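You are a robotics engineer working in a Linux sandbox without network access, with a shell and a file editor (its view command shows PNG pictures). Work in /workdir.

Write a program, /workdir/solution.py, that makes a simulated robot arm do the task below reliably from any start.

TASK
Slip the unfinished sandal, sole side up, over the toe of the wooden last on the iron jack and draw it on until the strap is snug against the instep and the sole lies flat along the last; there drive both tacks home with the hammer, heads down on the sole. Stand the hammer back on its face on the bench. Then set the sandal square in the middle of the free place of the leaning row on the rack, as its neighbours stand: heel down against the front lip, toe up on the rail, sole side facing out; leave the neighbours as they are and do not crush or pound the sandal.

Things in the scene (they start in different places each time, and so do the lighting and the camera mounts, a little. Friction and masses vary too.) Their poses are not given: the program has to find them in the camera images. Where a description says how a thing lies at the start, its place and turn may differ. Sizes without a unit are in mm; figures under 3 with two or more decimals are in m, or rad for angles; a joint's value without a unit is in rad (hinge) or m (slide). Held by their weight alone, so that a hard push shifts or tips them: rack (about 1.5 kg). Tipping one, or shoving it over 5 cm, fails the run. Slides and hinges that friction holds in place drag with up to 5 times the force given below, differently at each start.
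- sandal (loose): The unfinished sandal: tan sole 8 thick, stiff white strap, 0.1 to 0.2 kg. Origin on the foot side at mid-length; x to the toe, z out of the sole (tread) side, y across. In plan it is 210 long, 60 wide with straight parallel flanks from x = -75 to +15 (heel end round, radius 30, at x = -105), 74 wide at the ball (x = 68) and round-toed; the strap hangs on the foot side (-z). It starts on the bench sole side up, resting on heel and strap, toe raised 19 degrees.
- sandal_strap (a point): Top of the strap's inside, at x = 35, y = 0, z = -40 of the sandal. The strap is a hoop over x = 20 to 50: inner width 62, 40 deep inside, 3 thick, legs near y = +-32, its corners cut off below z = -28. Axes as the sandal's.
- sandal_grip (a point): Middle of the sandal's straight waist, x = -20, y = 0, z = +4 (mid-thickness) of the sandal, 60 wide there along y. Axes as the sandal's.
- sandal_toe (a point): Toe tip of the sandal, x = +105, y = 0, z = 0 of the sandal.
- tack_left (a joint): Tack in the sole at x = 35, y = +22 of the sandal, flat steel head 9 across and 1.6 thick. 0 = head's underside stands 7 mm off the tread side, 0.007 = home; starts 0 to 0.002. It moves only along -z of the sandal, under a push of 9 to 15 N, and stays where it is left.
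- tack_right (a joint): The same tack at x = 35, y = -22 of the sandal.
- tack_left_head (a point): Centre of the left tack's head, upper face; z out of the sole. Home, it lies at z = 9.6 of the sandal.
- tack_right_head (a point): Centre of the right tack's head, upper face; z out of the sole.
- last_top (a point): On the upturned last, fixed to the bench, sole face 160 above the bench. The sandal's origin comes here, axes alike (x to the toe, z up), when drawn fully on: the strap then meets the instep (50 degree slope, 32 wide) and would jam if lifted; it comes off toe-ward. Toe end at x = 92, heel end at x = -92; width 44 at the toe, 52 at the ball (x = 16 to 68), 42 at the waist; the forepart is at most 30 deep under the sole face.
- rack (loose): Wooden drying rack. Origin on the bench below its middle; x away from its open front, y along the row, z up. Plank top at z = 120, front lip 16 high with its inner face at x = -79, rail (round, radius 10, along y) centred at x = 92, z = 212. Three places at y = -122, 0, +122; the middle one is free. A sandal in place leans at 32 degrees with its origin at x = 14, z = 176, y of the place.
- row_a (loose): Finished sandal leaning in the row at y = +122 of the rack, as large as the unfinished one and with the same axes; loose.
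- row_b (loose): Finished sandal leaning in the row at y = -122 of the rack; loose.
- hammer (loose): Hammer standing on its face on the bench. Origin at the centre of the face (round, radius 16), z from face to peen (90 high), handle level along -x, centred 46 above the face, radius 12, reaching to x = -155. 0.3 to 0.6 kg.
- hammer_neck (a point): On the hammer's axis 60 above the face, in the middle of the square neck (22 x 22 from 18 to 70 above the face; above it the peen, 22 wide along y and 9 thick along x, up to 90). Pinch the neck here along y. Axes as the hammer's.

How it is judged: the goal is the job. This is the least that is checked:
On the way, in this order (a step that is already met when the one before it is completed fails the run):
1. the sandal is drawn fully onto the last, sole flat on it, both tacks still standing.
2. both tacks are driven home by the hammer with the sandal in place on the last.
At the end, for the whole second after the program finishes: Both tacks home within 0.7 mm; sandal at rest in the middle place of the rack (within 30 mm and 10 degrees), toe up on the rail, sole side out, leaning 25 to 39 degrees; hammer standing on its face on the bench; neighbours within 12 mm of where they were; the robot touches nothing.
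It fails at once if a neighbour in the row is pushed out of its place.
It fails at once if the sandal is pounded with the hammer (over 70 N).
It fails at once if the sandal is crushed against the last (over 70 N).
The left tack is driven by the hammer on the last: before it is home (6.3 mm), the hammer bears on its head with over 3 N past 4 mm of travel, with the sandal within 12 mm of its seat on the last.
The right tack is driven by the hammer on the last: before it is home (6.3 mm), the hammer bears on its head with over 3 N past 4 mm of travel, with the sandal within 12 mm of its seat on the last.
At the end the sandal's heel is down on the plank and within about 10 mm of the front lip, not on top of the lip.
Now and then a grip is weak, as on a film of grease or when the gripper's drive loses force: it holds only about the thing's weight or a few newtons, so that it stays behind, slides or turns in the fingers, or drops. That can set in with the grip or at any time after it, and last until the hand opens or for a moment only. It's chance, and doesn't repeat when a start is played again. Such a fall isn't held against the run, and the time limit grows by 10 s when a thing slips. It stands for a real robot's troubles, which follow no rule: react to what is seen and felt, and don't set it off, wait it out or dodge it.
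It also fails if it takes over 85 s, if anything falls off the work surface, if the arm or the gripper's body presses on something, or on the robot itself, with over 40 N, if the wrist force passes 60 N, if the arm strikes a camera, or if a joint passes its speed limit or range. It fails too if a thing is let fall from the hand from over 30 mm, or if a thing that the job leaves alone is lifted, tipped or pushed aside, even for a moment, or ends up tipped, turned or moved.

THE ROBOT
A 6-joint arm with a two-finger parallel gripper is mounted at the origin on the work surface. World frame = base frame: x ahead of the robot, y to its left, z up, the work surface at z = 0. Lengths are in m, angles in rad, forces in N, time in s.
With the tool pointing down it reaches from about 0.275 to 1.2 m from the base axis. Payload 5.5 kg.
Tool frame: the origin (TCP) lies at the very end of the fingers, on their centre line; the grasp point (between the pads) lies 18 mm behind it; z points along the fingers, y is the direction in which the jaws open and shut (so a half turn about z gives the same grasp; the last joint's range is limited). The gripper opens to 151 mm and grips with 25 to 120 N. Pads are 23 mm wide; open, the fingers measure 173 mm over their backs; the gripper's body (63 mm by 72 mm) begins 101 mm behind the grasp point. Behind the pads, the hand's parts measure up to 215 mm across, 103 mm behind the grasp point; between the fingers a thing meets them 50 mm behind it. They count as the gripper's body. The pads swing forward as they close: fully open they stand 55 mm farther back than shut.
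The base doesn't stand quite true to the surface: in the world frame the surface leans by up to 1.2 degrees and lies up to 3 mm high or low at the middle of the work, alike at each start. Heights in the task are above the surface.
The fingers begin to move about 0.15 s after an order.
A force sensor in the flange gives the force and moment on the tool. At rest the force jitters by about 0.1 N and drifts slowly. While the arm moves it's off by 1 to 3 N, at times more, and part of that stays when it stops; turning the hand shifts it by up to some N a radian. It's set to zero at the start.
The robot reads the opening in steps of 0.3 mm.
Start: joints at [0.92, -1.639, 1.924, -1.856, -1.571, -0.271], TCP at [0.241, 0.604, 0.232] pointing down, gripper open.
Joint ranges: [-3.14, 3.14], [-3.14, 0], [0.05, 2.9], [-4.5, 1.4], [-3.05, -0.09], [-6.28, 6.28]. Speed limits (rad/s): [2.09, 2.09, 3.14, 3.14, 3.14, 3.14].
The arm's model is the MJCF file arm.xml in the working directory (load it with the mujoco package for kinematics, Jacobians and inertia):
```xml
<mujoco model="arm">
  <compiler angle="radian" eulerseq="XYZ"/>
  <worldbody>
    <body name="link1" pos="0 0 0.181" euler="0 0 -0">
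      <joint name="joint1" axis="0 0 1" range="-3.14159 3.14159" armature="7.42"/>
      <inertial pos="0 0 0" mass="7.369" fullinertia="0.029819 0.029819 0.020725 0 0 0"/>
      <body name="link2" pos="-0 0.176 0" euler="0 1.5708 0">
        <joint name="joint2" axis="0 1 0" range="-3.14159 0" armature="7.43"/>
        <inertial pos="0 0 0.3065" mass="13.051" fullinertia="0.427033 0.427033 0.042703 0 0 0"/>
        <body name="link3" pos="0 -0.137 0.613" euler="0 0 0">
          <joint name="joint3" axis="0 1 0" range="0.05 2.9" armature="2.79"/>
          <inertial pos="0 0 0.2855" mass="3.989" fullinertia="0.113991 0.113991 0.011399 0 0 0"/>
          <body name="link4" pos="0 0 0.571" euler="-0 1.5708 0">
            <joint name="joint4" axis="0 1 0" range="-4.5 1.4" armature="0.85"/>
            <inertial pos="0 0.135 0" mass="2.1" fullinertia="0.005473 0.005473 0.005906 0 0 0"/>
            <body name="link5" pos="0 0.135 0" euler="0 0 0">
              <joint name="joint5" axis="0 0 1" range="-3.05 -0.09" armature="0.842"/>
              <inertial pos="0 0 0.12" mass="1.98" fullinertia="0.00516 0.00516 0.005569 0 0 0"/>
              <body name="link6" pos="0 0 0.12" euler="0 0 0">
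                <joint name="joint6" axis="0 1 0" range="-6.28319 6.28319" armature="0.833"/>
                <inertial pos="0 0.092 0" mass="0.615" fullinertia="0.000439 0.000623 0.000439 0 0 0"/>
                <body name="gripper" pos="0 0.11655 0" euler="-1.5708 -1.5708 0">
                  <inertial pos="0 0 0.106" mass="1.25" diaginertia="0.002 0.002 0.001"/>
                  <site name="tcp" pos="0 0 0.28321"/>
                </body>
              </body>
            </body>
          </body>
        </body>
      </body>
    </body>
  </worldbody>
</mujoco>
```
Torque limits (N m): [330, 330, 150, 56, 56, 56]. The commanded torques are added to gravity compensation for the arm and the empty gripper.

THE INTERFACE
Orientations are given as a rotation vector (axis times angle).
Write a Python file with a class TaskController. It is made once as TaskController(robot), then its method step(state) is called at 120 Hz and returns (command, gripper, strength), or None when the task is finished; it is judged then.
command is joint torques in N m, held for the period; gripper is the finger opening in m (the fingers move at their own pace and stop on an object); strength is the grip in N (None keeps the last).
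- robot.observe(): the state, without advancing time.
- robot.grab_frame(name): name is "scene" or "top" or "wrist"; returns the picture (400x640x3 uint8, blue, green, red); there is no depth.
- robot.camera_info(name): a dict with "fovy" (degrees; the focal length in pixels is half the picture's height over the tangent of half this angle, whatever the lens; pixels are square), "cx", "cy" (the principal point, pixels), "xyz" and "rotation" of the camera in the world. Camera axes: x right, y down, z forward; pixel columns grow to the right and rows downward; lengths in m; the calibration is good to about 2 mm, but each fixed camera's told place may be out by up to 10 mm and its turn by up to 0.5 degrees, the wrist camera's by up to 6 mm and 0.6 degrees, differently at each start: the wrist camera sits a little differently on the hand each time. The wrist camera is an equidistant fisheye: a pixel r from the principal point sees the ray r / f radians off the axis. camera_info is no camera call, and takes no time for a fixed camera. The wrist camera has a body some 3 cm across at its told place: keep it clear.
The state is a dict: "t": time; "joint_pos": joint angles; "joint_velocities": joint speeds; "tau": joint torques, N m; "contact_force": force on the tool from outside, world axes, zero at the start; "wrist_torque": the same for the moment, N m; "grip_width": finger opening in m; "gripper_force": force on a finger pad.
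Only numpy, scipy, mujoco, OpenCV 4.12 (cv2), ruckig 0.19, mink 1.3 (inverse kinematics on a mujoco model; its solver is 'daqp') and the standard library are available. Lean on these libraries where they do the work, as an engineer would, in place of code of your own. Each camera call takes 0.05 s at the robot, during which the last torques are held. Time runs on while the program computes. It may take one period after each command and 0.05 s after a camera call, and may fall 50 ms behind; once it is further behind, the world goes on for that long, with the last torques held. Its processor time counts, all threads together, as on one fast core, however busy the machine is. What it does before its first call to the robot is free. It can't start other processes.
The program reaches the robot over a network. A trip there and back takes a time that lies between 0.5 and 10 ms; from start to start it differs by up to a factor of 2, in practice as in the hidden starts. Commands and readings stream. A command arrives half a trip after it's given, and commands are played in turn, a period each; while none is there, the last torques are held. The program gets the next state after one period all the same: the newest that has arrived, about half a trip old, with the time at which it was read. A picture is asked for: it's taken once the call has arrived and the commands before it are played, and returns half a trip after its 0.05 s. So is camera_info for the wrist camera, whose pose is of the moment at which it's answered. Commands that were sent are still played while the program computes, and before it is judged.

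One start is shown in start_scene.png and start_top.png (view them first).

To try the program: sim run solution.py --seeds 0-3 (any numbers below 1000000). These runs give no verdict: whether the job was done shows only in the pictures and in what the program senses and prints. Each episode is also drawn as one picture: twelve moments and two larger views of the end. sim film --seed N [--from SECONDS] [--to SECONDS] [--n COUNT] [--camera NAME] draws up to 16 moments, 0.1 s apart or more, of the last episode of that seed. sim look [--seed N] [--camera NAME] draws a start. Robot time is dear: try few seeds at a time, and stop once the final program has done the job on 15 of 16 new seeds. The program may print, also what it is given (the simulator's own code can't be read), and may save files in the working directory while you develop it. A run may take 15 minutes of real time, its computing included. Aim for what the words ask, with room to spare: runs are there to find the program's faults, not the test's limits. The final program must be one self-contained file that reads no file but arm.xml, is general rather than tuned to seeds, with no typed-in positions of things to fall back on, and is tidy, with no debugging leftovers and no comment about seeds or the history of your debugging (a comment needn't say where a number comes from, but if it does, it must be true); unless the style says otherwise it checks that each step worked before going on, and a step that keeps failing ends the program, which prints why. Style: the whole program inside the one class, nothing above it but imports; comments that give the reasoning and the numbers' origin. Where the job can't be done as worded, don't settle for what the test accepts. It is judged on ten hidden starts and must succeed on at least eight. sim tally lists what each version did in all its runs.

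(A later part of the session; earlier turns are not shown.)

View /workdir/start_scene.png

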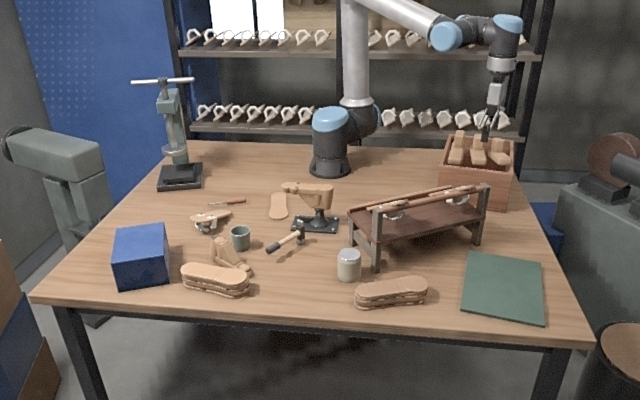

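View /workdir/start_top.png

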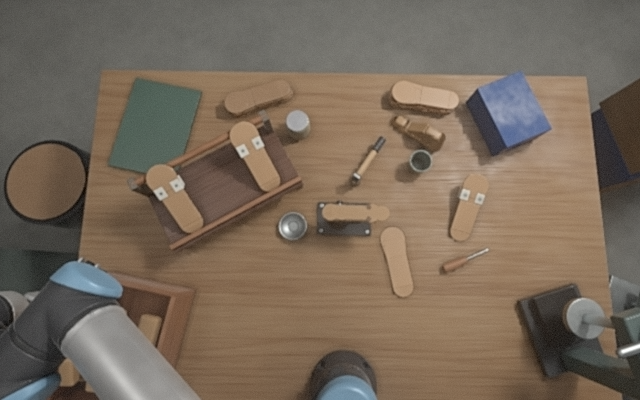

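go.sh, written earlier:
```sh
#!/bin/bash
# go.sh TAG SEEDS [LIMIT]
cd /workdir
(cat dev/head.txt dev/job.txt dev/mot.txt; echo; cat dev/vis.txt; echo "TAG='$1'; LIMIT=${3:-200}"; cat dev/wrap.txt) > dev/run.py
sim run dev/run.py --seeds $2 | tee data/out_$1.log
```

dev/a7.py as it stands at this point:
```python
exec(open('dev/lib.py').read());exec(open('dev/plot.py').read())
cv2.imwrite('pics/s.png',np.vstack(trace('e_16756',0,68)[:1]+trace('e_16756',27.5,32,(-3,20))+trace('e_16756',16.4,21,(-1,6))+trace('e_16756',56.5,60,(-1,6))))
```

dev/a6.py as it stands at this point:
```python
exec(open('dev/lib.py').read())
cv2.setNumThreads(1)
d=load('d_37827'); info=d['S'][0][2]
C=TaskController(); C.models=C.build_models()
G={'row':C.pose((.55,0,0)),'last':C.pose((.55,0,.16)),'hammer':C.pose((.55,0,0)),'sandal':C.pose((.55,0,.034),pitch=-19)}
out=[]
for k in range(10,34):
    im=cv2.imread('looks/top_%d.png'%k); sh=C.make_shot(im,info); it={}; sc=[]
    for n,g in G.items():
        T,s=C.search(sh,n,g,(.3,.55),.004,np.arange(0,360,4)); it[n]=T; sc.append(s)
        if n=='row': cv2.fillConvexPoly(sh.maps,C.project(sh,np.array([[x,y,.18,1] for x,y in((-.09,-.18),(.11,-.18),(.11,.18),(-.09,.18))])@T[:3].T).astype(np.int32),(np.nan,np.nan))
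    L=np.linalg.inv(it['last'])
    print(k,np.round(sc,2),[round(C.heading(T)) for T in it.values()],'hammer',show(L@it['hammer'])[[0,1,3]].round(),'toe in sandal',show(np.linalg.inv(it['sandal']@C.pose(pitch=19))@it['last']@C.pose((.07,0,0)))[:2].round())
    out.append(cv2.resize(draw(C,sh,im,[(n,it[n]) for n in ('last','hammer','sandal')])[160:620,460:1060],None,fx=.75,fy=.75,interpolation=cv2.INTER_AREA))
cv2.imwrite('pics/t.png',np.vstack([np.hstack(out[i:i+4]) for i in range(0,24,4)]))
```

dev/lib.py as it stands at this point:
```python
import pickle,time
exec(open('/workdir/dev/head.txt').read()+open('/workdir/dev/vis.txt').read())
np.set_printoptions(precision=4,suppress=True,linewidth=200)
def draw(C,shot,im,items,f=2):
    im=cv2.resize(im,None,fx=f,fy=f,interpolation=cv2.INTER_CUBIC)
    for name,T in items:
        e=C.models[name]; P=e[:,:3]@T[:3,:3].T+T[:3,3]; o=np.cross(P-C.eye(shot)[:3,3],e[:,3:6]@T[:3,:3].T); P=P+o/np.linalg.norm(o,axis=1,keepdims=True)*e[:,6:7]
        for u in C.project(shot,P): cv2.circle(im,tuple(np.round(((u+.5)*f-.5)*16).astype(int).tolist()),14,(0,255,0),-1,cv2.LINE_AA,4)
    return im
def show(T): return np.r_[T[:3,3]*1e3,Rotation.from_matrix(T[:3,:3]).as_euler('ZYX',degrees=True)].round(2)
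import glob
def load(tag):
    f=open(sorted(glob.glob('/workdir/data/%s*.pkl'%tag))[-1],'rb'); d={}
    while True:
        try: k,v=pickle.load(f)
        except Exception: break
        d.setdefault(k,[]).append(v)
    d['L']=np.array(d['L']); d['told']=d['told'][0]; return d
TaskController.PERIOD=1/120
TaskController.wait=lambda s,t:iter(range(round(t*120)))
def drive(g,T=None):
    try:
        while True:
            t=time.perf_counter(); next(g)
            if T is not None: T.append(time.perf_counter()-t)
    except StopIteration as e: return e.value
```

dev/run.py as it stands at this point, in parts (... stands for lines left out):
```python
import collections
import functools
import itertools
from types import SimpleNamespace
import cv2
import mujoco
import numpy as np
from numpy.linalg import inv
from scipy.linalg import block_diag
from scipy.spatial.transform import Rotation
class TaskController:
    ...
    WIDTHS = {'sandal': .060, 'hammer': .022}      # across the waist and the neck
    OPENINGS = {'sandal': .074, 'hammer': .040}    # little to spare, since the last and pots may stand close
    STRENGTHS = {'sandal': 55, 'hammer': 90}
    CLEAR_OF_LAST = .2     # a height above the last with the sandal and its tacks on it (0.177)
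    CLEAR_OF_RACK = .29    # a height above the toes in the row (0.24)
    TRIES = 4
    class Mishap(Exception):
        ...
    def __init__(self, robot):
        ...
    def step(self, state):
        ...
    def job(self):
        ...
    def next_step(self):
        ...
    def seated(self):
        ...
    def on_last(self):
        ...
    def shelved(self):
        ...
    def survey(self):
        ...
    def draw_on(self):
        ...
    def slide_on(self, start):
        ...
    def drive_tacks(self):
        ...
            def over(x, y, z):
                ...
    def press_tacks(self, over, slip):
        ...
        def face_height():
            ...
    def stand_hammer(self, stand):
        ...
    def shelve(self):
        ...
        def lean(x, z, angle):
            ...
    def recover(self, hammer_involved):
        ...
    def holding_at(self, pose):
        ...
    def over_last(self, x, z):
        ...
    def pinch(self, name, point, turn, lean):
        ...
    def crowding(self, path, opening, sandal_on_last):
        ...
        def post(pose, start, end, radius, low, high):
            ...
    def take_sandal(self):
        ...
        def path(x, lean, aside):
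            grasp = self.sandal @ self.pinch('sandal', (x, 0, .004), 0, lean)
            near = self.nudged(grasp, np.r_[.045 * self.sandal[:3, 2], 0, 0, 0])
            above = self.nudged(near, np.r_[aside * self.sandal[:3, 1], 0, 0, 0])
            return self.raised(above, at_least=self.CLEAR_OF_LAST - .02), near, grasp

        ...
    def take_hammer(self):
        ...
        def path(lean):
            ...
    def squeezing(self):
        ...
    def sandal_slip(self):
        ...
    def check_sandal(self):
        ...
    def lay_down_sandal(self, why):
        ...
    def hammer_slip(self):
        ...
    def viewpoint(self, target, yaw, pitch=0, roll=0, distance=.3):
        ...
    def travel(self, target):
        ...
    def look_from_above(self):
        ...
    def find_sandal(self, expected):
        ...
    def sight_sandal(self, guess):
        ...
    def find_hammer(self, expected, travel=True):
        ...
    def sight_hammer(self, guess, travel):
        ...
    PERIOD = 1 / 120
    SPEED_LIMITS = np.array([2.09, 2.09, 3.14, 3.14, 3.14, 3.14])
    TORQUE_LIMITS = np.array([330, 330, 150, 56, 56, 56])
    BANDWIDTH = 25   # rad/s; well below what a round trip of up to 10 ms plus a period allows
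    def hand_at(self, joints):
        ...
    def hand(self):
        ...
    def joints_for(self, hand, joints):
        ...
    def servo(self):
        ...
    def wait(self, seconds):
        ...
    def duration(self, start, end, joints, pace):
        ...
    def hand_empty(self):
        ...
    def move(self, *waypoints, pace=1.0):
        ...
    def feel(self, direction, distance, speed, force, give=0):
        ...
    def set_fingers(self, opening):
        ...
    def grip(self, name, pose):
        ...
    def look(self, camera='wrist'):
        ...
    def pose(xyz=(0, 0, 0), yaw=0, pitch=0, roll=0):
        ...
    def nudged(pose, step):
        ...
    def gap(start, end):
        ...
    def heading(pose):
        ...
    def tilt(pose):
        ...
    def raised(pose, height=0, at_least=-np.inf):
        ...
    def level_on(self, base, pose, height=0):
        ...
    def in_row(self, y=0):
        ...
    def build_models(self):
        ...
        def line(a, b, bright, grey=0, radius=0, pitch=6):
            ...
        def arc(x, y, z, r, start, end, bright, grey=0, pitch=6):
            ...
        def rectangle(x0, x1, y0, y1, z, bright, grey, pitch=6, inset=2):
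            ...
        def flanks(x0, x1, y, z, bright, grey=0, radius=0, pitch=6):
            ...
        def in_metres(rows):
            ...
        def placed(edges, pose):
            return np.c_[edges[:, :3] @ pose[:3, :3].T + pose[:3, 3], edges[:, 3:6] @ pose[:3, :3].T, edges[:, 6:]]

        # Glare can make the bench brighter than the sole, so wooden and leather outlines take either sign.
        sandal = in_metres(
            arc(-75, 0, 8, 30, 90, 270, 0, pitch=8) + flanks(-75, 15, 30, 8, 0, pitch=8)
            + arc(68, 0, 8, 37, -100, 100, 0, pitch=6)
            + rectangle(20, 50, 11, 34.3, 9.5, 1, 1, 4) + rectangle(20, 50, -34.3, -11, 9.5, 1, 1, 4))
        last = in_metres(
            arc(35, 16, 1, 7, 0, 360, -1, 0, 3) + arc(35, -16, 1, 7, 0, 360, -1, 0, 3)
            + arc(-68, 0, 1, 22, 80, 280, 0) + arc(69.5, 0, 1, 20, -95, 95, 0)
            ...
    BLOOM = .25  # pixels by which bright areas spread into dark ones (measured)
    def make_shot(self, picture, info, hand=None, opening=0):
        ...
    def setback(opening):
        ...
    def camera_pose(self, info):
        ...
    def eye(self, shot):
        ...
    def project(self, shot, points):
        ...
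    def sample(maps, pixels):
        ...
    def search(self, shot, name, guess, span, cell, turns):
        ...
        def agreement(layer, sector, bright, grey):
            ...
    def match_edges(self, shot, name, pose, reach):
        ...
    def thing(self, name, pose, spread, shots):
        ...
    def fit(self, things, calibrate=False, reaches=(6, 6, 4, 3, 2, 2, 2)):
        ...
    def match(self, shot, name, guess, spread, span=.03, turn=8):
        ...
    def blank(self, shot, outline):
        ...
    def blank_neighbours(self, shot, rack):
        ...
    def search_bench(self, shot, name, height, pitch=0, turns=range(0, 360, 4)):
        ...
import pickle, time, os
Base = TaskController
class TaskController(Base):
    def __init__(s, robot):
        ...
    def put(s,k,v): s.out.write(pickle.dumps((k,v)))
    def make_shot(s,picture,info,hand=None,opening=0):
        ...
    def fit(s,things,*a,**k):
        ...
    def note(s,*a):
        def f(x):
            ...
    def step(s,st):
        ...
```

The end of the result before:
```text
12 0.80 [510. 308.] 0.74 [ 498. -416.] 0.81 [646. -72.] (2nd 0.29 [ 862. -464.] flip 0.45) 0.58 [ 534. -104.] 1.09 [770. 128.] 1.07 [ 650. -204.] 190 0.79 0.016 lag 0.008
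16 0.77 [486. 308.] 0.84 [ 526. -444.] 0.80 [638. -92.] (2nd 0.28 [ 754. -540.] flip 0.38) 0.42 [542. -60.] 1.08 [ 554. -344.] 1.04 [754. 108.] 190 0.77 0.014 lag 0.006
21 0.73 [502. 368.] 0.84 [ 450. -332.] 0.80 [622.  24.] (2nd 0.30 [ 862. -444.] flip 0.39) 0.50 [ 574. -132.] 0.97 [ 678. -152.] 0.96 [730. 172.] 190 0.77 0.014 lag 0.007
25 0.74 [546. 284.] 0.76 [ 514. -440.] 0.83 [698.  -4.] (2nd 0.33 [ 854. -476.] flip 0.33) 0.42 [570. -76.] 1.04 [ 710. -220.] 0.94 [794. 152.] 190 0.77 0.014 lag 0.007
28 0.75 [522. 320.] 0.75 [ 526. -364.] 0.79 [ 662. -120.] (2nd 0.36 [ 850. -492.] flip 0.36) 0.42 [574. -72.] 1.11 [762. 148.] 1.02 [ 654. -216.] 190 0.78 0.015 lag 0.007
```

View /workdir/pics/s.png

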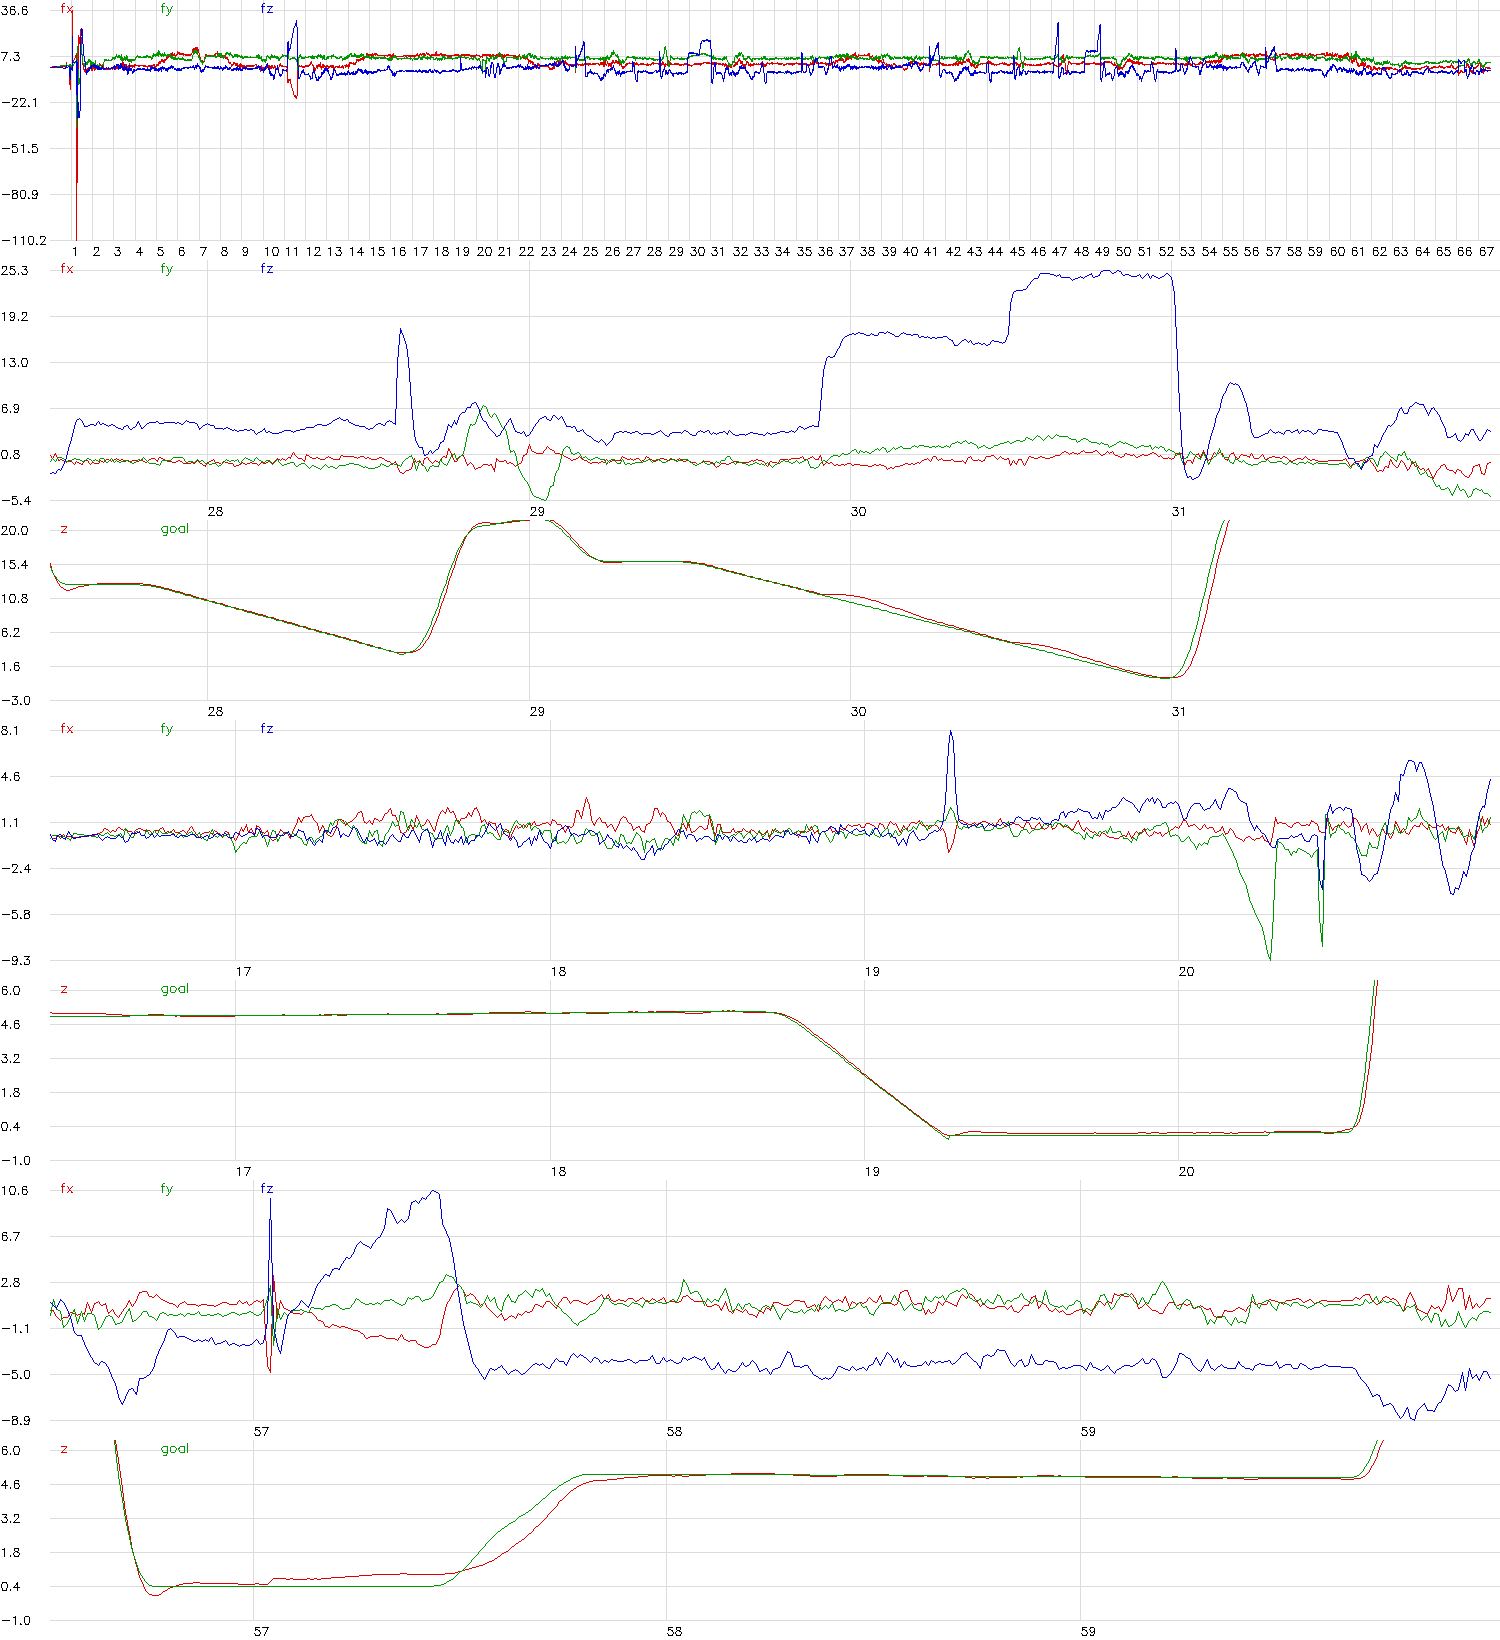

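```bash
cd /workdir; cat > dev/a6c.py <<'E'
exec(open('dev/lib.py').read())
cv2.setNumThreads(1)
d=load('d_37827'); info=d['S'][0][2]
C=TaskController(); C.models=C.build_models()
e=C.models['last']; C.models['face']=e[e[:,2]>0].copy(); f=C.models['face']
C.models['studs']=f[f[:,7]<0].copy(); C.models['studsg']=C.models['studs'].copy(); C.models['studsg'][:,8]=1
for k in range(10,34):
    im=cv2.imread('looks/top_%d.png'%k); sh=C.make_shot(im,info); sc=[]
    T,s=drive(C.search_bench(sh,'last',.16))
    sh2=SimpleNamespace(**vars(sh)); sh2.maps=sh.maps.copy(); C.blank(sh2,'last',T); T2,s2=drive(C.search_bench(sh2,'last',.16))
    for n in ('last','face','studsg'):
        sc.append(n+' '+' '.join('%.2f'%drive(C.search(sh,n,G,(.008,.008),.002,np.arange(-4,5,2)))[1] for G in (T,T@C.pose((-.052,0,0),180),T2)))
    print(k,'%.2f %.2f'%(s,s2),*sc,sep=' | ')
E
python3 dev/a6c.py
```

```text
10 | 0.51 0.28 | last 0.45 0.34 0.27 | face 0.49 0.36 0.10 | studsg 0.10 0.49 0.08
11 | 0.53 0.31 | last 0.50 0.35 0.25 | face 0.58 0.31 0.33 | studsg 0.11 0.37 0.09
12 | 0.58 0.29 | last 0.53 0.39 0.26 | face 0.56 0.38 0.17 | studsg 0.09 0.19 0.18
13 | 0.52 0.33 | last 0.51 0.39 0.26 | face 0.57 0.33 0.42 | studsg 0.11 0.44 0.16
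14 | 0.64 0.30 | last 0.60 0.50 0.27 | face 0.58 0.30 0.45 | studsg 0.12 0.16 0.39
15 | 0.60 0.34 | last 0.53 0.41 0.28 | face 0.51 0.30 0.24 | studsg 0.20 0.21 0.25
16 | 0.42 0.29 | last 0.36 0.30 0.25 | face 0.56 0.48 0.46 | studsg 0.08 0.45 0.19
17 | 0.53 0.28 | last 0.51 0.37 0.26 | face 0.56 0.31 0.09 | studsg 0.08 0.20 0.08
18 | 0.56 0.30 | last 0.49 0.38 0.27 | face 0.58 0.31 0.18 | studsg 0.16 0.27 0.06
19 | 0.53 0.28 | last 0.50 0.38 0.24 | face 0.58 0.37 0.16 | studsg 0.09 0.46 0.08
20 | 0.63 0.31 | last 0.60 0.45 0.28 | face 0.61 0.32 0.10 | studsg 0.16 0.35 0.01
21 | 0.50 0.30 | last 0.45 0.37 0.27 | face 0.46 0.37 0.19 | studsg 0.11 0.25 0.17
22 | 0.47 0.31 | last 0.47 0.31 0.27 | face 0.51 0.38 0.46 | studsg 0.07 0.46 0.12
23 | 0.50 0.31 | last 0.47 0.38 0.28 | face 0.52 0.33 0.49 | studsg 0.11 0.31 0.11
24 | 0.51 0.32 | last 0.51 0.37 0.28 | face 0.59 0.39 0.45 | studsg 0.10 0.40 0.30
25 | 0.42 0.33 | last 0.36 0.27 0.26 | face 0.51 0.34 0.25 | studsg 0.11 0.46 0.32
26 | 0.56 0.28 | last 0.50 0.40 0.25 | face 0.58 0.25 0.14 | studsg 0.20 0.39 0.04
27 | 0.51 0.28 | last 0.51 0.37 0.24 | face 0.55 0.30 0.45 | studsg 0.07 0.52 0.16
28 | 0.42 0.36 | last 0.41 0.27 0.28 | face 0.58 0.42 0.30 | studsg 0.06 0.29 0.37
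29 | 0.51 0.30 | last 0.48 0.32 0.27 | face 0.56 0.36 0.36 | studsg 0.07 0.16 0.26
30 | 0.56 0.30 | last 0.51 0.36 0.26 | face 0.55 0.37 0.13 | studsg 0.15 0.11 0.00
31 | 0.55 0.29 | last 0.56 0.37 0.25 | face 0.67 0.39 0.42 | studsg 0.08 0.27 0.12
32 | 0.58 0.31 | last 0.53 0.40 0.26 | face 0.55 0.32 0.45 | studsg 0.16 0.25 0.13
33 | 0.56 0.35 | last 0.51 0.43 0.30 | face 0.51 0.28 0.50 | studsg 0.16 0.29 0.20
```

```bash
cd /workdir; python3 - <<'E'
s=open('dev/vis.txt').read()
s=s.replace("arc(-68, 0, 1, 22, 80, 280, 0) + arc(69.5, 0, 1, 20, -95, 95, 0)","arc(-68, 0, 1, 22, 75, 285, 0, pitch=3) + arc(69.5, 0, 1, 20, -100, 100, 0, pitch=3)\n            + arc(42, 0, 1, 24, 50, 85, 0, pitch=3) + arc(42, 0, 1, 24, 275, 310, 0, pitch=3)")
open('dev/vis.txt','w').write(s)
s=open('dev/job.txt').read()
s=s.replace("""            grasp = self.sandal @ self.pinch('sandal', (x, 0, .004), 0, lean)""","""            # Near the heel the sole is low over the bench, so the fingers reach less far past it.
            grasp = self.sandal @ self.pinch('sandal', (x, 0, .004 - .16 * (x + .004)), 0, lean)""")
open('dev/job.txt','w').write(s)
E
cat > dev/a6c.py <<'E'
exec(open('dev/lib.py').read())
cv2.setNumThreads(1)
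d=load('d_37827'); info=d['S'][0][2]
C=TaskController(); C.models=C.build_models()
for k in range(10,34):
    im=cv2.imread('looks/top_%d.png'%k); sh=C.make_shot(im,info); sc=[]
    T,s=drive(C.search_bench(sh,'last',.16)); T3,s3=drive(C.search_bench(sh,'last',.16,0,np.arange(90,270,4)+C.heading(T)))
    C.blank(sh,'last',T); T2,s2=drive(C.search_bench(sh,'last',.16))
    print(k,'%.2f flip %.2f other %.2f'%(s,s3,s2),show(T)[[0,1,3]])
E
python3 dev/a6c.py; dev/go.sh f 16,12,21,14; grep -h -E "calib|grasp|snug|seated|shelved|tack|lean|hammer in hand|lip" data/f_*.txt
```

```text
10 0.48 flip 0.37 other 0.32 [ 530.  -60. -104.]
11 0.55 flip 0.39 other 0.33 [510. -88. -80.]
12 0.57 flip 0.44 other 0.34 [ 534. -104.  -76.]
13 0.55 flip 0.44 other 0.33 [ 510. -112.  -96.]
14 0.64 flip 0.51 other 0.36 [ 510. -140.  -76.]
15 0.58 flip 0.46 other 0.32 [ 490. -124.  -80.]
16 0.48 flip 0.40 other 0.32 [542. -60. -92.]
17 0.57 flip 0.40 other 0.32 [ 518. -128.  -96.]
18 0.56 flip 0.42 other 0.33 [ 526. -100.  -76.]
19 0.55 flip 0.42 other 0.32 [554. -76. -88.]
20 0.63 flip 0.46 other 0.34 [506. -80. -80.]
21 0.53 flip 0.41 other 0.32 [ 574. -132. -104.]
22 0.51 flip 0.38 other 0.34 [570. -36. -88.]
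23 0.50 flip 0.42 other 0.35 [ 538. -112. -104.]
24 0.54 flip 0.41 other 0.36 [ 506. -112. -104.]
25 0.46 flip 0.35 other 0.33 [570. -76. -96.]
26 0.56 flip 0.42 other 0.30 [530. -68. -80.]
27 0.55 flip 0.38 other 0.33 [542. -72. -96.]
28 0.47 flip 0.36 other 0.36 [ 574.  -72. -108.]
29 0.53 flip 0.40 other 0.34 [ 562. -116.  -84.]
30 0.59 flip 0.44 other 0.31 [ 490. -120.  -84.]
31 0.58 flip 0.40 other 0.32 [ 526. -144.  -84.]
32 0.60 flip 0.42 other 0.35 [530. -80. -68.]
33 0.59 flip 0.48 other 0.38 [510. -84. -84.]
seed 16: ran (52.16 s)
  peaks (forces smoothed over 0.04 s; joint_speed as a share of its limit): {'wrist_N': 22.68, 'joint_speed': 0.69}
  printed:
    tag f_97942
    Done at 50.9 s.
seed 12: ran (50.89 s, 0.05 s of it while the program computed)
  peaks (forces smoothed over 0.04 s; joint_speed as a share of its limit): {'wrist_N': 22.86, 'joint_speed': 0.7}
  printed:
    tag f_95178
    Done at 49.6 s.
seed 21: ran (52.24 s, 0.05 s of it while the program computed)
  peaks (forces smoothed over 0.04 s; joint_speed as a share of its limit): {'wrist_N': 23.47, 'joint_speed': 0.7}
  printed:
    tag f_37281
    Done at 50.9 s.
seed 14: ran (65.78 s)
  peaks (forces smoothed over 0.04 s; joint_speed as a share of its limit): {'wrist_N': 23.16, 'joint_speed': 0.68}
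  printed:
    tag f_24799
    16.6 s, draw_on: the sandal slipped as it was lifted; looking again.
    Done at 64.5 s.
seed 12 drawn, picture: /workdir/pics/film_21_12.png
seed 14 drawn, picture: /workdir/pics/film_21_14.png
seed 16 drawn, picture: /workdir/pics/film_21_16.png
seed 21 drawn, picture: /workdir/pics/film_21_21.png
4 run
f_24799 [13.3-15.6] [19.4-27.2] [30.9-35.4 DIP 31.82+0.23 to 9] [38.3-50.3] [54.0-62.9 DIP 54.62+0.44 to 15]
f_37281 [12.1-21.1] [24.7-36.1] [39.5-49.4]
f_95178 [12.6-20.3] [24.2-35.4] [39.1-48.1]
f_97942 [12.2-21.0] [24.9-36.0] [39.8-49.3]
11.8 w74.0 g0 calib last [490.7 -128.0 153.2 -75.6 -0.5 1.2] q=0.90 #3 sandal [524.7 -310.4 28.4 -34.0 -19.3 0.5] q=0.98 #5 [84.5 -4.0 -221.3 90.0 0.3 -17.9]
11.8 w74.0 g0 seated? [184.0 -15.1 -126.0 41.7 -18.2 -0.1]
11.8 w74.0 g0 grasp (-0.004, 30, 0) 0 0.09761
18.1 w74.0 g0 seated? [185.8 -12.7 -126.4 41.6 -17.8 0.0]
18.1 w74.0 g0 grasp (-0.004, 15, 0) 0 0.07453
27.2 w58.2 g59 snug True [-0.6 0.1 1.4 0.0 -0.2 0.0]
28.7 w74.0 g0 seated? [0.5 0.3 1.1 -0.3 0.2 0.4]
30.0 w40.1 g0 lean 12 0
32.2 w21.7 g12 hammer in hand held hammer [676.9 -9.6 2.6 177.3 0.8 -0.1] q=0.87 #13 [ 0.0005 -0.0002 -0.0102]
32.5 w21.7 g12 hammer in hand held hammer [677.1 -9.6 3.4 177.3 0.8 -0.0] q=0.84 #14 [ 0.0003 -0.0002 -0.0092]
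36.5 w40.1 g0 seated? [0.5 0.3 1.1 -0.3 0.2 0.4]
37.4 w40.1 g0 lean 12 0
39.6 w18.7 g91 hammer in hand held hammer [676.8 -9.6 13.9 177.4 1.4 -0.1] q=0.96 #17 [0.0006 0.     0.0036]
41.3 w18.7 g91 hammer in hand held hammer [488.3 -124.6 206.5 177.6 1.5 -0.1] q=0.89 #18 [ 0.0006 -0.0003  0.0038]
44.6 w18.7 g95 tack True 0.0008998
46.6 w18.7 g95 tack True 0.0008806
47.1 w18.7 g91 hammer in hand held hammer [480.0 -168.5 189.4 177.4 1.5 -0.1] q=0.91 #19 [0.0007 0.     0.0036]
49.1 w18.7 g91 hammer in hand held hammer [677.3 -9.9 49.5 177.5 1.5 -0.1] q=0.97 #20 [ 0.0007 -0.0001  0.003 ]
53.0 w74.0 g0 shelved? [-348.2 -375.5 160.2 -113.8 0.5 0.5] [-0.3059 -0.2794  0.161   1.    ]
62.5 w58.2 g59 lip True [-74.0 -0.1 122.1 0.0 -35.1 -0.0]
64.5 w74.0 g0 shelved? [14.1 -0.2 179.0 0.2 -31.9 1.1] [-7.500e-02 -5.000e-04  1.235e-01  1.000e+00]
10.8 w74.0 g0 calib last [576.4 -131.8 156.5 -106.4 0.2 1.1] q=0.89 #3 sandal [447.1 -325.0 28.0 -21.4 -19.7 -0.1] q=1.00 #5 [80.8 -0.9 -222.2 90.0 -0.2 -18.0]
10.8 w74.0 g0 seated? [222.3 -71.8 -126.4 85.1 -18.6 -0.4]
10.8 w74.0 g0 grasp (-0.004, 0, 0) 0 0
21.1 w58.2 g59 snug True [-0.6 0.2 0.1 -0.0 -0.2 0.0]
22.4 w74.0 g0 seated? [0.2 0.1 0.8 -0.0 0.6 -0.1]
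23.8 w40.1 g0 lean 12 0.1175
26.0 w18.7 g91 hammer in hand held hammer [634.8 23.9 12.1 143.8 0.9 -0.3] q=0.88 #11 [ 0.     -0.0003  0.0006]
27.6 w18.7 g91 hammer in hand held hammer [578.1 -125.6 207.6 143.6 1.0 -0.2] q=0.84 #12 [ 0.     -0.0004  0.0012]
30.7 w18.7 g95 tack True 0.0009204
32.7 w18.7 g94 tack True 0.0008867
33.2 w18.7 g91 hammer in hand held hammer [548.8 -158.9 189.7 143.7 1.0 -0.2] q=0.75 #13 [ 0.0001 -0.0004  0.0005]
35.0 w18.7 g91 hammer in hand held hammer [635.3 23.6 48.1 143.8 1.0 -0.2] q=0.83 #14 [ 0.     -0.0003  0.0008]
38.8 w74.0 g0 shelved? [-203.6 -459.6 152.4 -136.2 0.8 -0.1] [-0.1278 -0.387   0.1539  1.    ]
49.0 w58.2 g59 lip True [-76.1 -0.0 118.1 0.0 -35.0 0.0]
50.9 w74.0 g0 shelved? [11.5 -0.2 172.1 0.2 -31.9 0.1] [-7.770e-02 -5.000e-04  1.166e-01  1.000e+00]
11.3 w74.0 g0 calib last [530.5 -93.6 156.2 -77.2 -0.4 1.2] q=0.84 #3 sandal [493.7 -402.7 28.6 -62.8 -18.8 1.3] q=0.94 #5 [81.1 -1.0 -220.8 90.0 0.2 -17.9]
11.3 w74.0 g0 seated? [292.5 -107.0 -127.3 14.8 -18.2 0.1]
11.3 w74.0 g0 grasp (-0.004, 0, 0) 0 0
20.4 w58.2 g58 snug True [0.1 0.2 1.7 -0.0 -0.1 0.0]
21.7 w74.0 g0 seated? [0.7 -0.0 0.7 0.2 0.8 0.8]
23.3 w40.1 g0 lean 12 0
25.5 w18.7 g91 hammer in hand held hammer [646.7 -66.5 13.8 -168.6 1.3 -0.0] q=0.72 #11 [-0.0001 -0.0001  0.0012]
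27.0 w18.7 g91 hammer in hand held hammer [529.3 -91.2 207.5 -168.6 1.3 -0.1] q=0.71 #12 [-0.0002 -0.      0.0015]
30.1 w18.7 g95 tack True 0.0009224
32.1 w18.7 g95 tack True 0.0009601
32.6 w18.7 g91 hammer in hand held hammer [520.0 -135.2 191.2 -168.5 1.3 -0.1] q=0.72 #13 [-0.0002  0.0001  0.0014]
34.3 w18.7 g91 hammer in hand held hammer [647.0 -66.7 49.6 -168.7 1.2 -0.0] q=0.74 #14 [-0.0001 -0.      0.0008]
38.3 w74.0 g0 shelved? [-250.7 -328.8 160.2 -117.1 0.9 1.2] [-0.2029 -0.2353  0.1618  1.    ]
47.7 w58.2 g58 lip True [-76.0 -0.1 124.2 0.0 -35.1 -0.0]
49.6 w74.0 g0 shelved? [13.5 -0.3 179.0 0.4 -31.5 1.2] [-0.0761 -0.001   0.1241  1.    ]
10.9 w74.0 g0 calib last [547.5 -30.3 156.5 -96.1 0.0 1.2] q=0.91 #3 sandal [514.7 -398.9 28.9 -31.5 -19.7 1.0] q=1.00 #5 [86.5 0.6 -220.1 90.0 -0.2 -18.0]
10.9 w74.0 g0 seated? [370.1 3.8 -127.4 64.8 -18.7 0.4]
10.9 w74.0 g0 grasp (-0.045, -15, 0) 0.01009 0.0889
21.0 w57.9 g59 snug True [0.1 0.1 -0.2 -0.0 -0.1 0.0]
22.4 w74.0 g0 seated? [0.1 -0.0 0.1 -0.1 0.9 -0.0]
24.1 w40.1 g0 lean 12 0
26.2 w18.7 g91 hammer in hand held hammer [645.8 -67.6 12.5 166.2 1.2 -0.5] q=0.71 #11 [-0.0003 -0.0003  0.0004]
27.7 w18.7 g91 hammer in hand held hammer [547.2 -27.2 206.6 166.3 1.3 -0.5] q=0.78 #12 [-0.0003 -0.0003  0.0004]
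30.8 w18.7 g95 tack True 0.0009762
32.7 w18.7 g95 tack True 0.0009436
33.3 w18.7 g91 hammer in hand held hammer [524.4 -65.0 189.9 166.3 1.3 -0.5] q=0.76 #13 [-0.0003 -0.0002  0.0004]
35.0 w18.7 g91 hammer in hand held hammer [646.3 -67.7 48.9 166.2 1.2 -0.5] q=0.76 #14 [-0.0003 -0.0002  0.0005]
39.0 w74.0 g0 shelved? [-209.9 -315.0 159.8 -136.0 1.0 0.2] [-0.1344 -0.2421  0.1617  1.    ]
48.9 w58.2 g59 lip True [-74.1 -0.2 121.0 0.0 -35.1 -0.0]
50.9 w74.0 g0 shelved? [13.7 -0.3 177.7 0.2 -31.7 0.6] [-7.560e-02 -6.000e-04  1.225e-01  1.000e+00]
```

```bash
cd /workdir; grep -h -E "calib|rack|plank|g0 sandal|shelved" data/f_*.txt data/e_16756.txt | cut -c1-170; sed -n 14,24p data/f_24799.txt; sim film --seed 21 --from 23.5 --to 26.5 --n 8
```

View /workdir/pics/film_21_14.png

```text
11.8 w74.0 g0 calib last [490.7 -128.0 153.2 -75.6 -0.5 1.2] q=0.90 #3 sandal [524.7 -310.4 28.4 -34.0 -19.3 0.5] q=0.98 #5 [84.5 -4.0 -221.3 90.0 0.3 -17.9]
11.8 w74.0 g0 rack row [538.1 381.3 -4.6 37.9 -0.7 -0.4] q=0.88 #1 rack [538.1 381.3 -6.5 37.9 -0.8 -0.8] q=0.80 #1
18.1 w74.0 g0 sandal sandal [527.5 -311.5 28.1 -34.1 -18.9 0.6] q=0.98 #7
28.7 w74.0 g0 sandal sandal [491.0 -128.5 154.3 -75.8 -0.2 1.6] q=1.00 #11
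53.0 w74.0 g0 sandal sandal [491.0 -128.5 154.1 -75.8 0.0 1.7] q=0.99 #22
53.0 w74.0 g0 shelved? [-348.2 -375.5 160.2 -113.8 0.5 0.5] [-0.3059 -0.2794  0.161   1.    ]
61.4 w58.2 g59 plank True [-68.5 -0.1 121.0 0.0 -35.1 -0.0]
64.5 w74.0 g0 sandal sandal [545.7 390.3 172.6 38.7 -32.7 0.1] q=0.98 #25
64.5 w74.0 g0 shelved? [14.1 -0.2 179.0 0.2 -31.9 1.1] [-7.500e-02 -5.000e-04  1.235e-01  1.000e+00]
10.8 w74.0 g0 calib last [576.4 -131.8 156.5 -106.4 0.2 1.1] q=0.89 #3 sandal [447.1 -325.0 28.0 -21.4 -19.7 -0.1] q=1.00 #5 [80.8 -0.9 -222.2 90.0 -0.2 -18.0]
10.8 w74.0 g0 rack row [528.4 368.1 0.9 29.8 -1.6 -0.3] q=0.81 #1 rack [527.1 367.3 1.7 29.8 -0.5 -0.6] q=0.81 #1
22.4 w74.0 g0 sandal sandal [576.5 -132.1 157.3 -106.4 0.8 1.0] q=1.00 #9
38.8 w74.0 g0 sandal sandal [576.5 -132.0 157.3 -106.4 0.8 0.7] q=1.00 #16
38.8 w74.0 g0 shelved? [-203.6 -459.6 152.4 -136.2 0.8 -0.1] [-0.1278 -0.387   0.1539  1.    ]
47.7 w58.2 g59 plank False [-69.0 -0.0 117.0 0.0 -35.0 -0.0]
50.9 w74.0 g0 sandal sandal [534.9 373.7 173.9 30.4 -32.4 -0.6] q=0.96 #19
50.9 w74.0 g0 shelved? [11.5 -0.2 172.1 0.2 -31.9 0.1] [-7.770e-02 -5.000e-04  1.166e-01  1.000e+00]
11.3 w74.0 g0 calib last [530.5 -93.6 156.2 -77.2 -0.4 1.2] q=0.84 #3 sandal [493.7 -402.7 28.6 -62.8 -18.8 1.3] q=0.94 #5 [81.1 -1.0 -220.8 90.0 0.2 -17.9]
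11.3 w74.0 g0 rack row [514.4 318.6 -2.1 40.0 -0.9 -0.5] q=0.91 #1 rack [514.2 318.3 -4.5 40.1 -0.9 -0.9] q=0.73 #1
21.7 w74.0 g0 sandal sandal [530.6 -94.3 156.9 -77.0 0.5 2.0] q=1.00 #9
38.3 w74.0 g0 sandal sandal [530.7 -94.3 157.0 -77.0 0.5 2.4] q=0.98 #16
38.3 w74.0 g0 shelved? [-250.7 -328.8 160.2 -117.1 0.9 1.2] [-0.2029 -0.2353  0.1618  1.    ]
46.3 w58.2 g59 plank True [-68.7 -0.1 123.0 0.0 -35.0 -0.0]
49.6 w74.0 g0 sandal sandal [520.8 327.1 174.6 41.1 -32.3 0.1] q=0.98 #19
49.6 w74.0 g0 shelved? [13.5 -0.3 179.0 0.4 -31.5 1.2] [-0.0761 -0.001   0.1241  1.    ]
10.9 w74.0 g0 calib last [547.5 -30.3 156.5 -96.1 0.0 1.2] q=0.91 #3 sandal [514.7 -398.9 28.9 -31.5 -19.7 1.0] q=1.00 #5 [86.5 0.6 -220.1 90.0 -0.2 -18.0]
10.9 w74.0 g0 rack row [510.5 346.1 -2.9 39.8 -1.0 -0.5] q=0.89 #1 rack [510.2 345.8 -4.5 39.8 -0.8 -0.8] q=0.91 #1
22.4 w74.0 g0 sandal sandal [547.5 -30.4 156.6 -96.2 1.0 1.1] q=1.00 #9
39.0 w74.0 g0 sandal sandal [547.5 -30.4 156.5 -96.2 1.1 1.3] q=1.00 #16
39.0 w74.0 g0 shelved? [-209.9 -315.0 159.8 -136.0 1.0 0.2] [-0.1344 -0.2421  0.1617  1.    ]
47.7 w58.2 g59 plank True [-68.4 -0.2 119.8 0.0 -35.1 -0.0]
50.9 w74.0 g0 sandal sandal [517.4 354.5 173.4 40.5 -32.5 -0.3] q=0.99 #19
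50.9 w74.0 g0 shelved? [13.7 -0.3 177.7 0.2 -31.7 0.6] [-7.560e-02 -6.000e-04  1.225e-01  1.000e+00]
9.6 w74.0 g0 calib last [571.1 -126.2 154.5 -106.4 0.1 1.3] q=0.88 #3 sandal [571.6 -276.7 27.6 -11.3 -20.0 0.6] q=1.00 #5 [79.8 -2.1 -226.4 90.0 0.1 -17.6]
9.6 w74.0 g0 rack row [498.9 331.8 -7.6 30.8 -0.7 -0.4] q=0.92 #1 rack [499.3 332.0 -8.9 30.9 -0.9 -0.9] q=0.81 #1
21.7 w74.0 g0 sandal sandal [571.1 -126.3 154.3 -106.5 0.5 0.6] q=0.99 #9
38.3 w74.0 g0 sandal sandal [571.0 -126.3 154.4 -106.5 0.4 0.2] q=1.00 #16
55.8 w74.0 g0 sandal sandal [571.0 -126.3 154.3 -106.5 0.5 0.0] q=0.99 #23
55.8 w74.0 g0 shelved? [-171.1 -432.6 159.4 -137.4 0.4 -1.3] [-0.0938 -0.3615  0.1602  1.    ]
64.6 w58.2 g59 plank True [-68.5 -0.1 120.5 0.0 -35.1 -0.0]
67.6 w74.0 g0 sandal sandal [507.6 340.8 170.2 31.1 -32.9 -0.9] q=0.98 #26
67.6 w74.0 g0 shelved? [14.6 0.5 178.9 -0.3 -31.9 0.2] [-0.0745  0.0011  0.1234  1.    ]
11.8 w74.0 g0 grasp (-0.004, 30, 0) 0 0.09761
14.6 w58.5 g59 in hand held sandal [524.1 -309.6 56.2 -33.8 -13.1 -0.1] q=0.79 #6 [-1.2 0.3 7.1 0.2 6.2 -0.5]
18.1 w74.0 g0 sandal sandal [527.5 -311.5 28.1 -34.1 -18.9 0.6] q=0.98 #7
18.1 w74.0 g0 seated? [185.8 -12.7 -126.4 41.6 -17.8 0.0]
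18.1 w74.0 g0 grasp (-0.004, 15, 0) 0 0.07453
20.6 w58.2 g59 in hand held sandal [528.8 -311.8 50.9 -34.0 -18.4 0.2] q=1.00 #8 [-0.7 0.4 1.6 0.1 0.4 -0.4]
22.9 w58.2 g59 in hand held sandal [514.5 -224.4 203.2 -75.5 -1.6 1.2] q=0.98 #9 [-0.4 0.0 -0.9 0.0 -1.2 0.1]
23.6 w58.2 g59 in hand held sandal [512.5 -213.4 157.7 -75.5 -1.0 1.1] q=1.00 #10 [0.2 -0.1 -0.3 0.0 -0.6 -0.1]
27.2 w58.2 g59 snug True [-0.6 0.1 1.4 0.0 -0.2 0.0]
28.7 w74.0 g0 sandal sandal [491.0 -128.5 154.3 -75.8 -0.2 1.6] q=1.00 #11
28.7 w74.0 g0 seated? [0.5 0.3 1.1 -0.3 0.2 0.4]
picture: /workdir/pics/part_2_21.png
```

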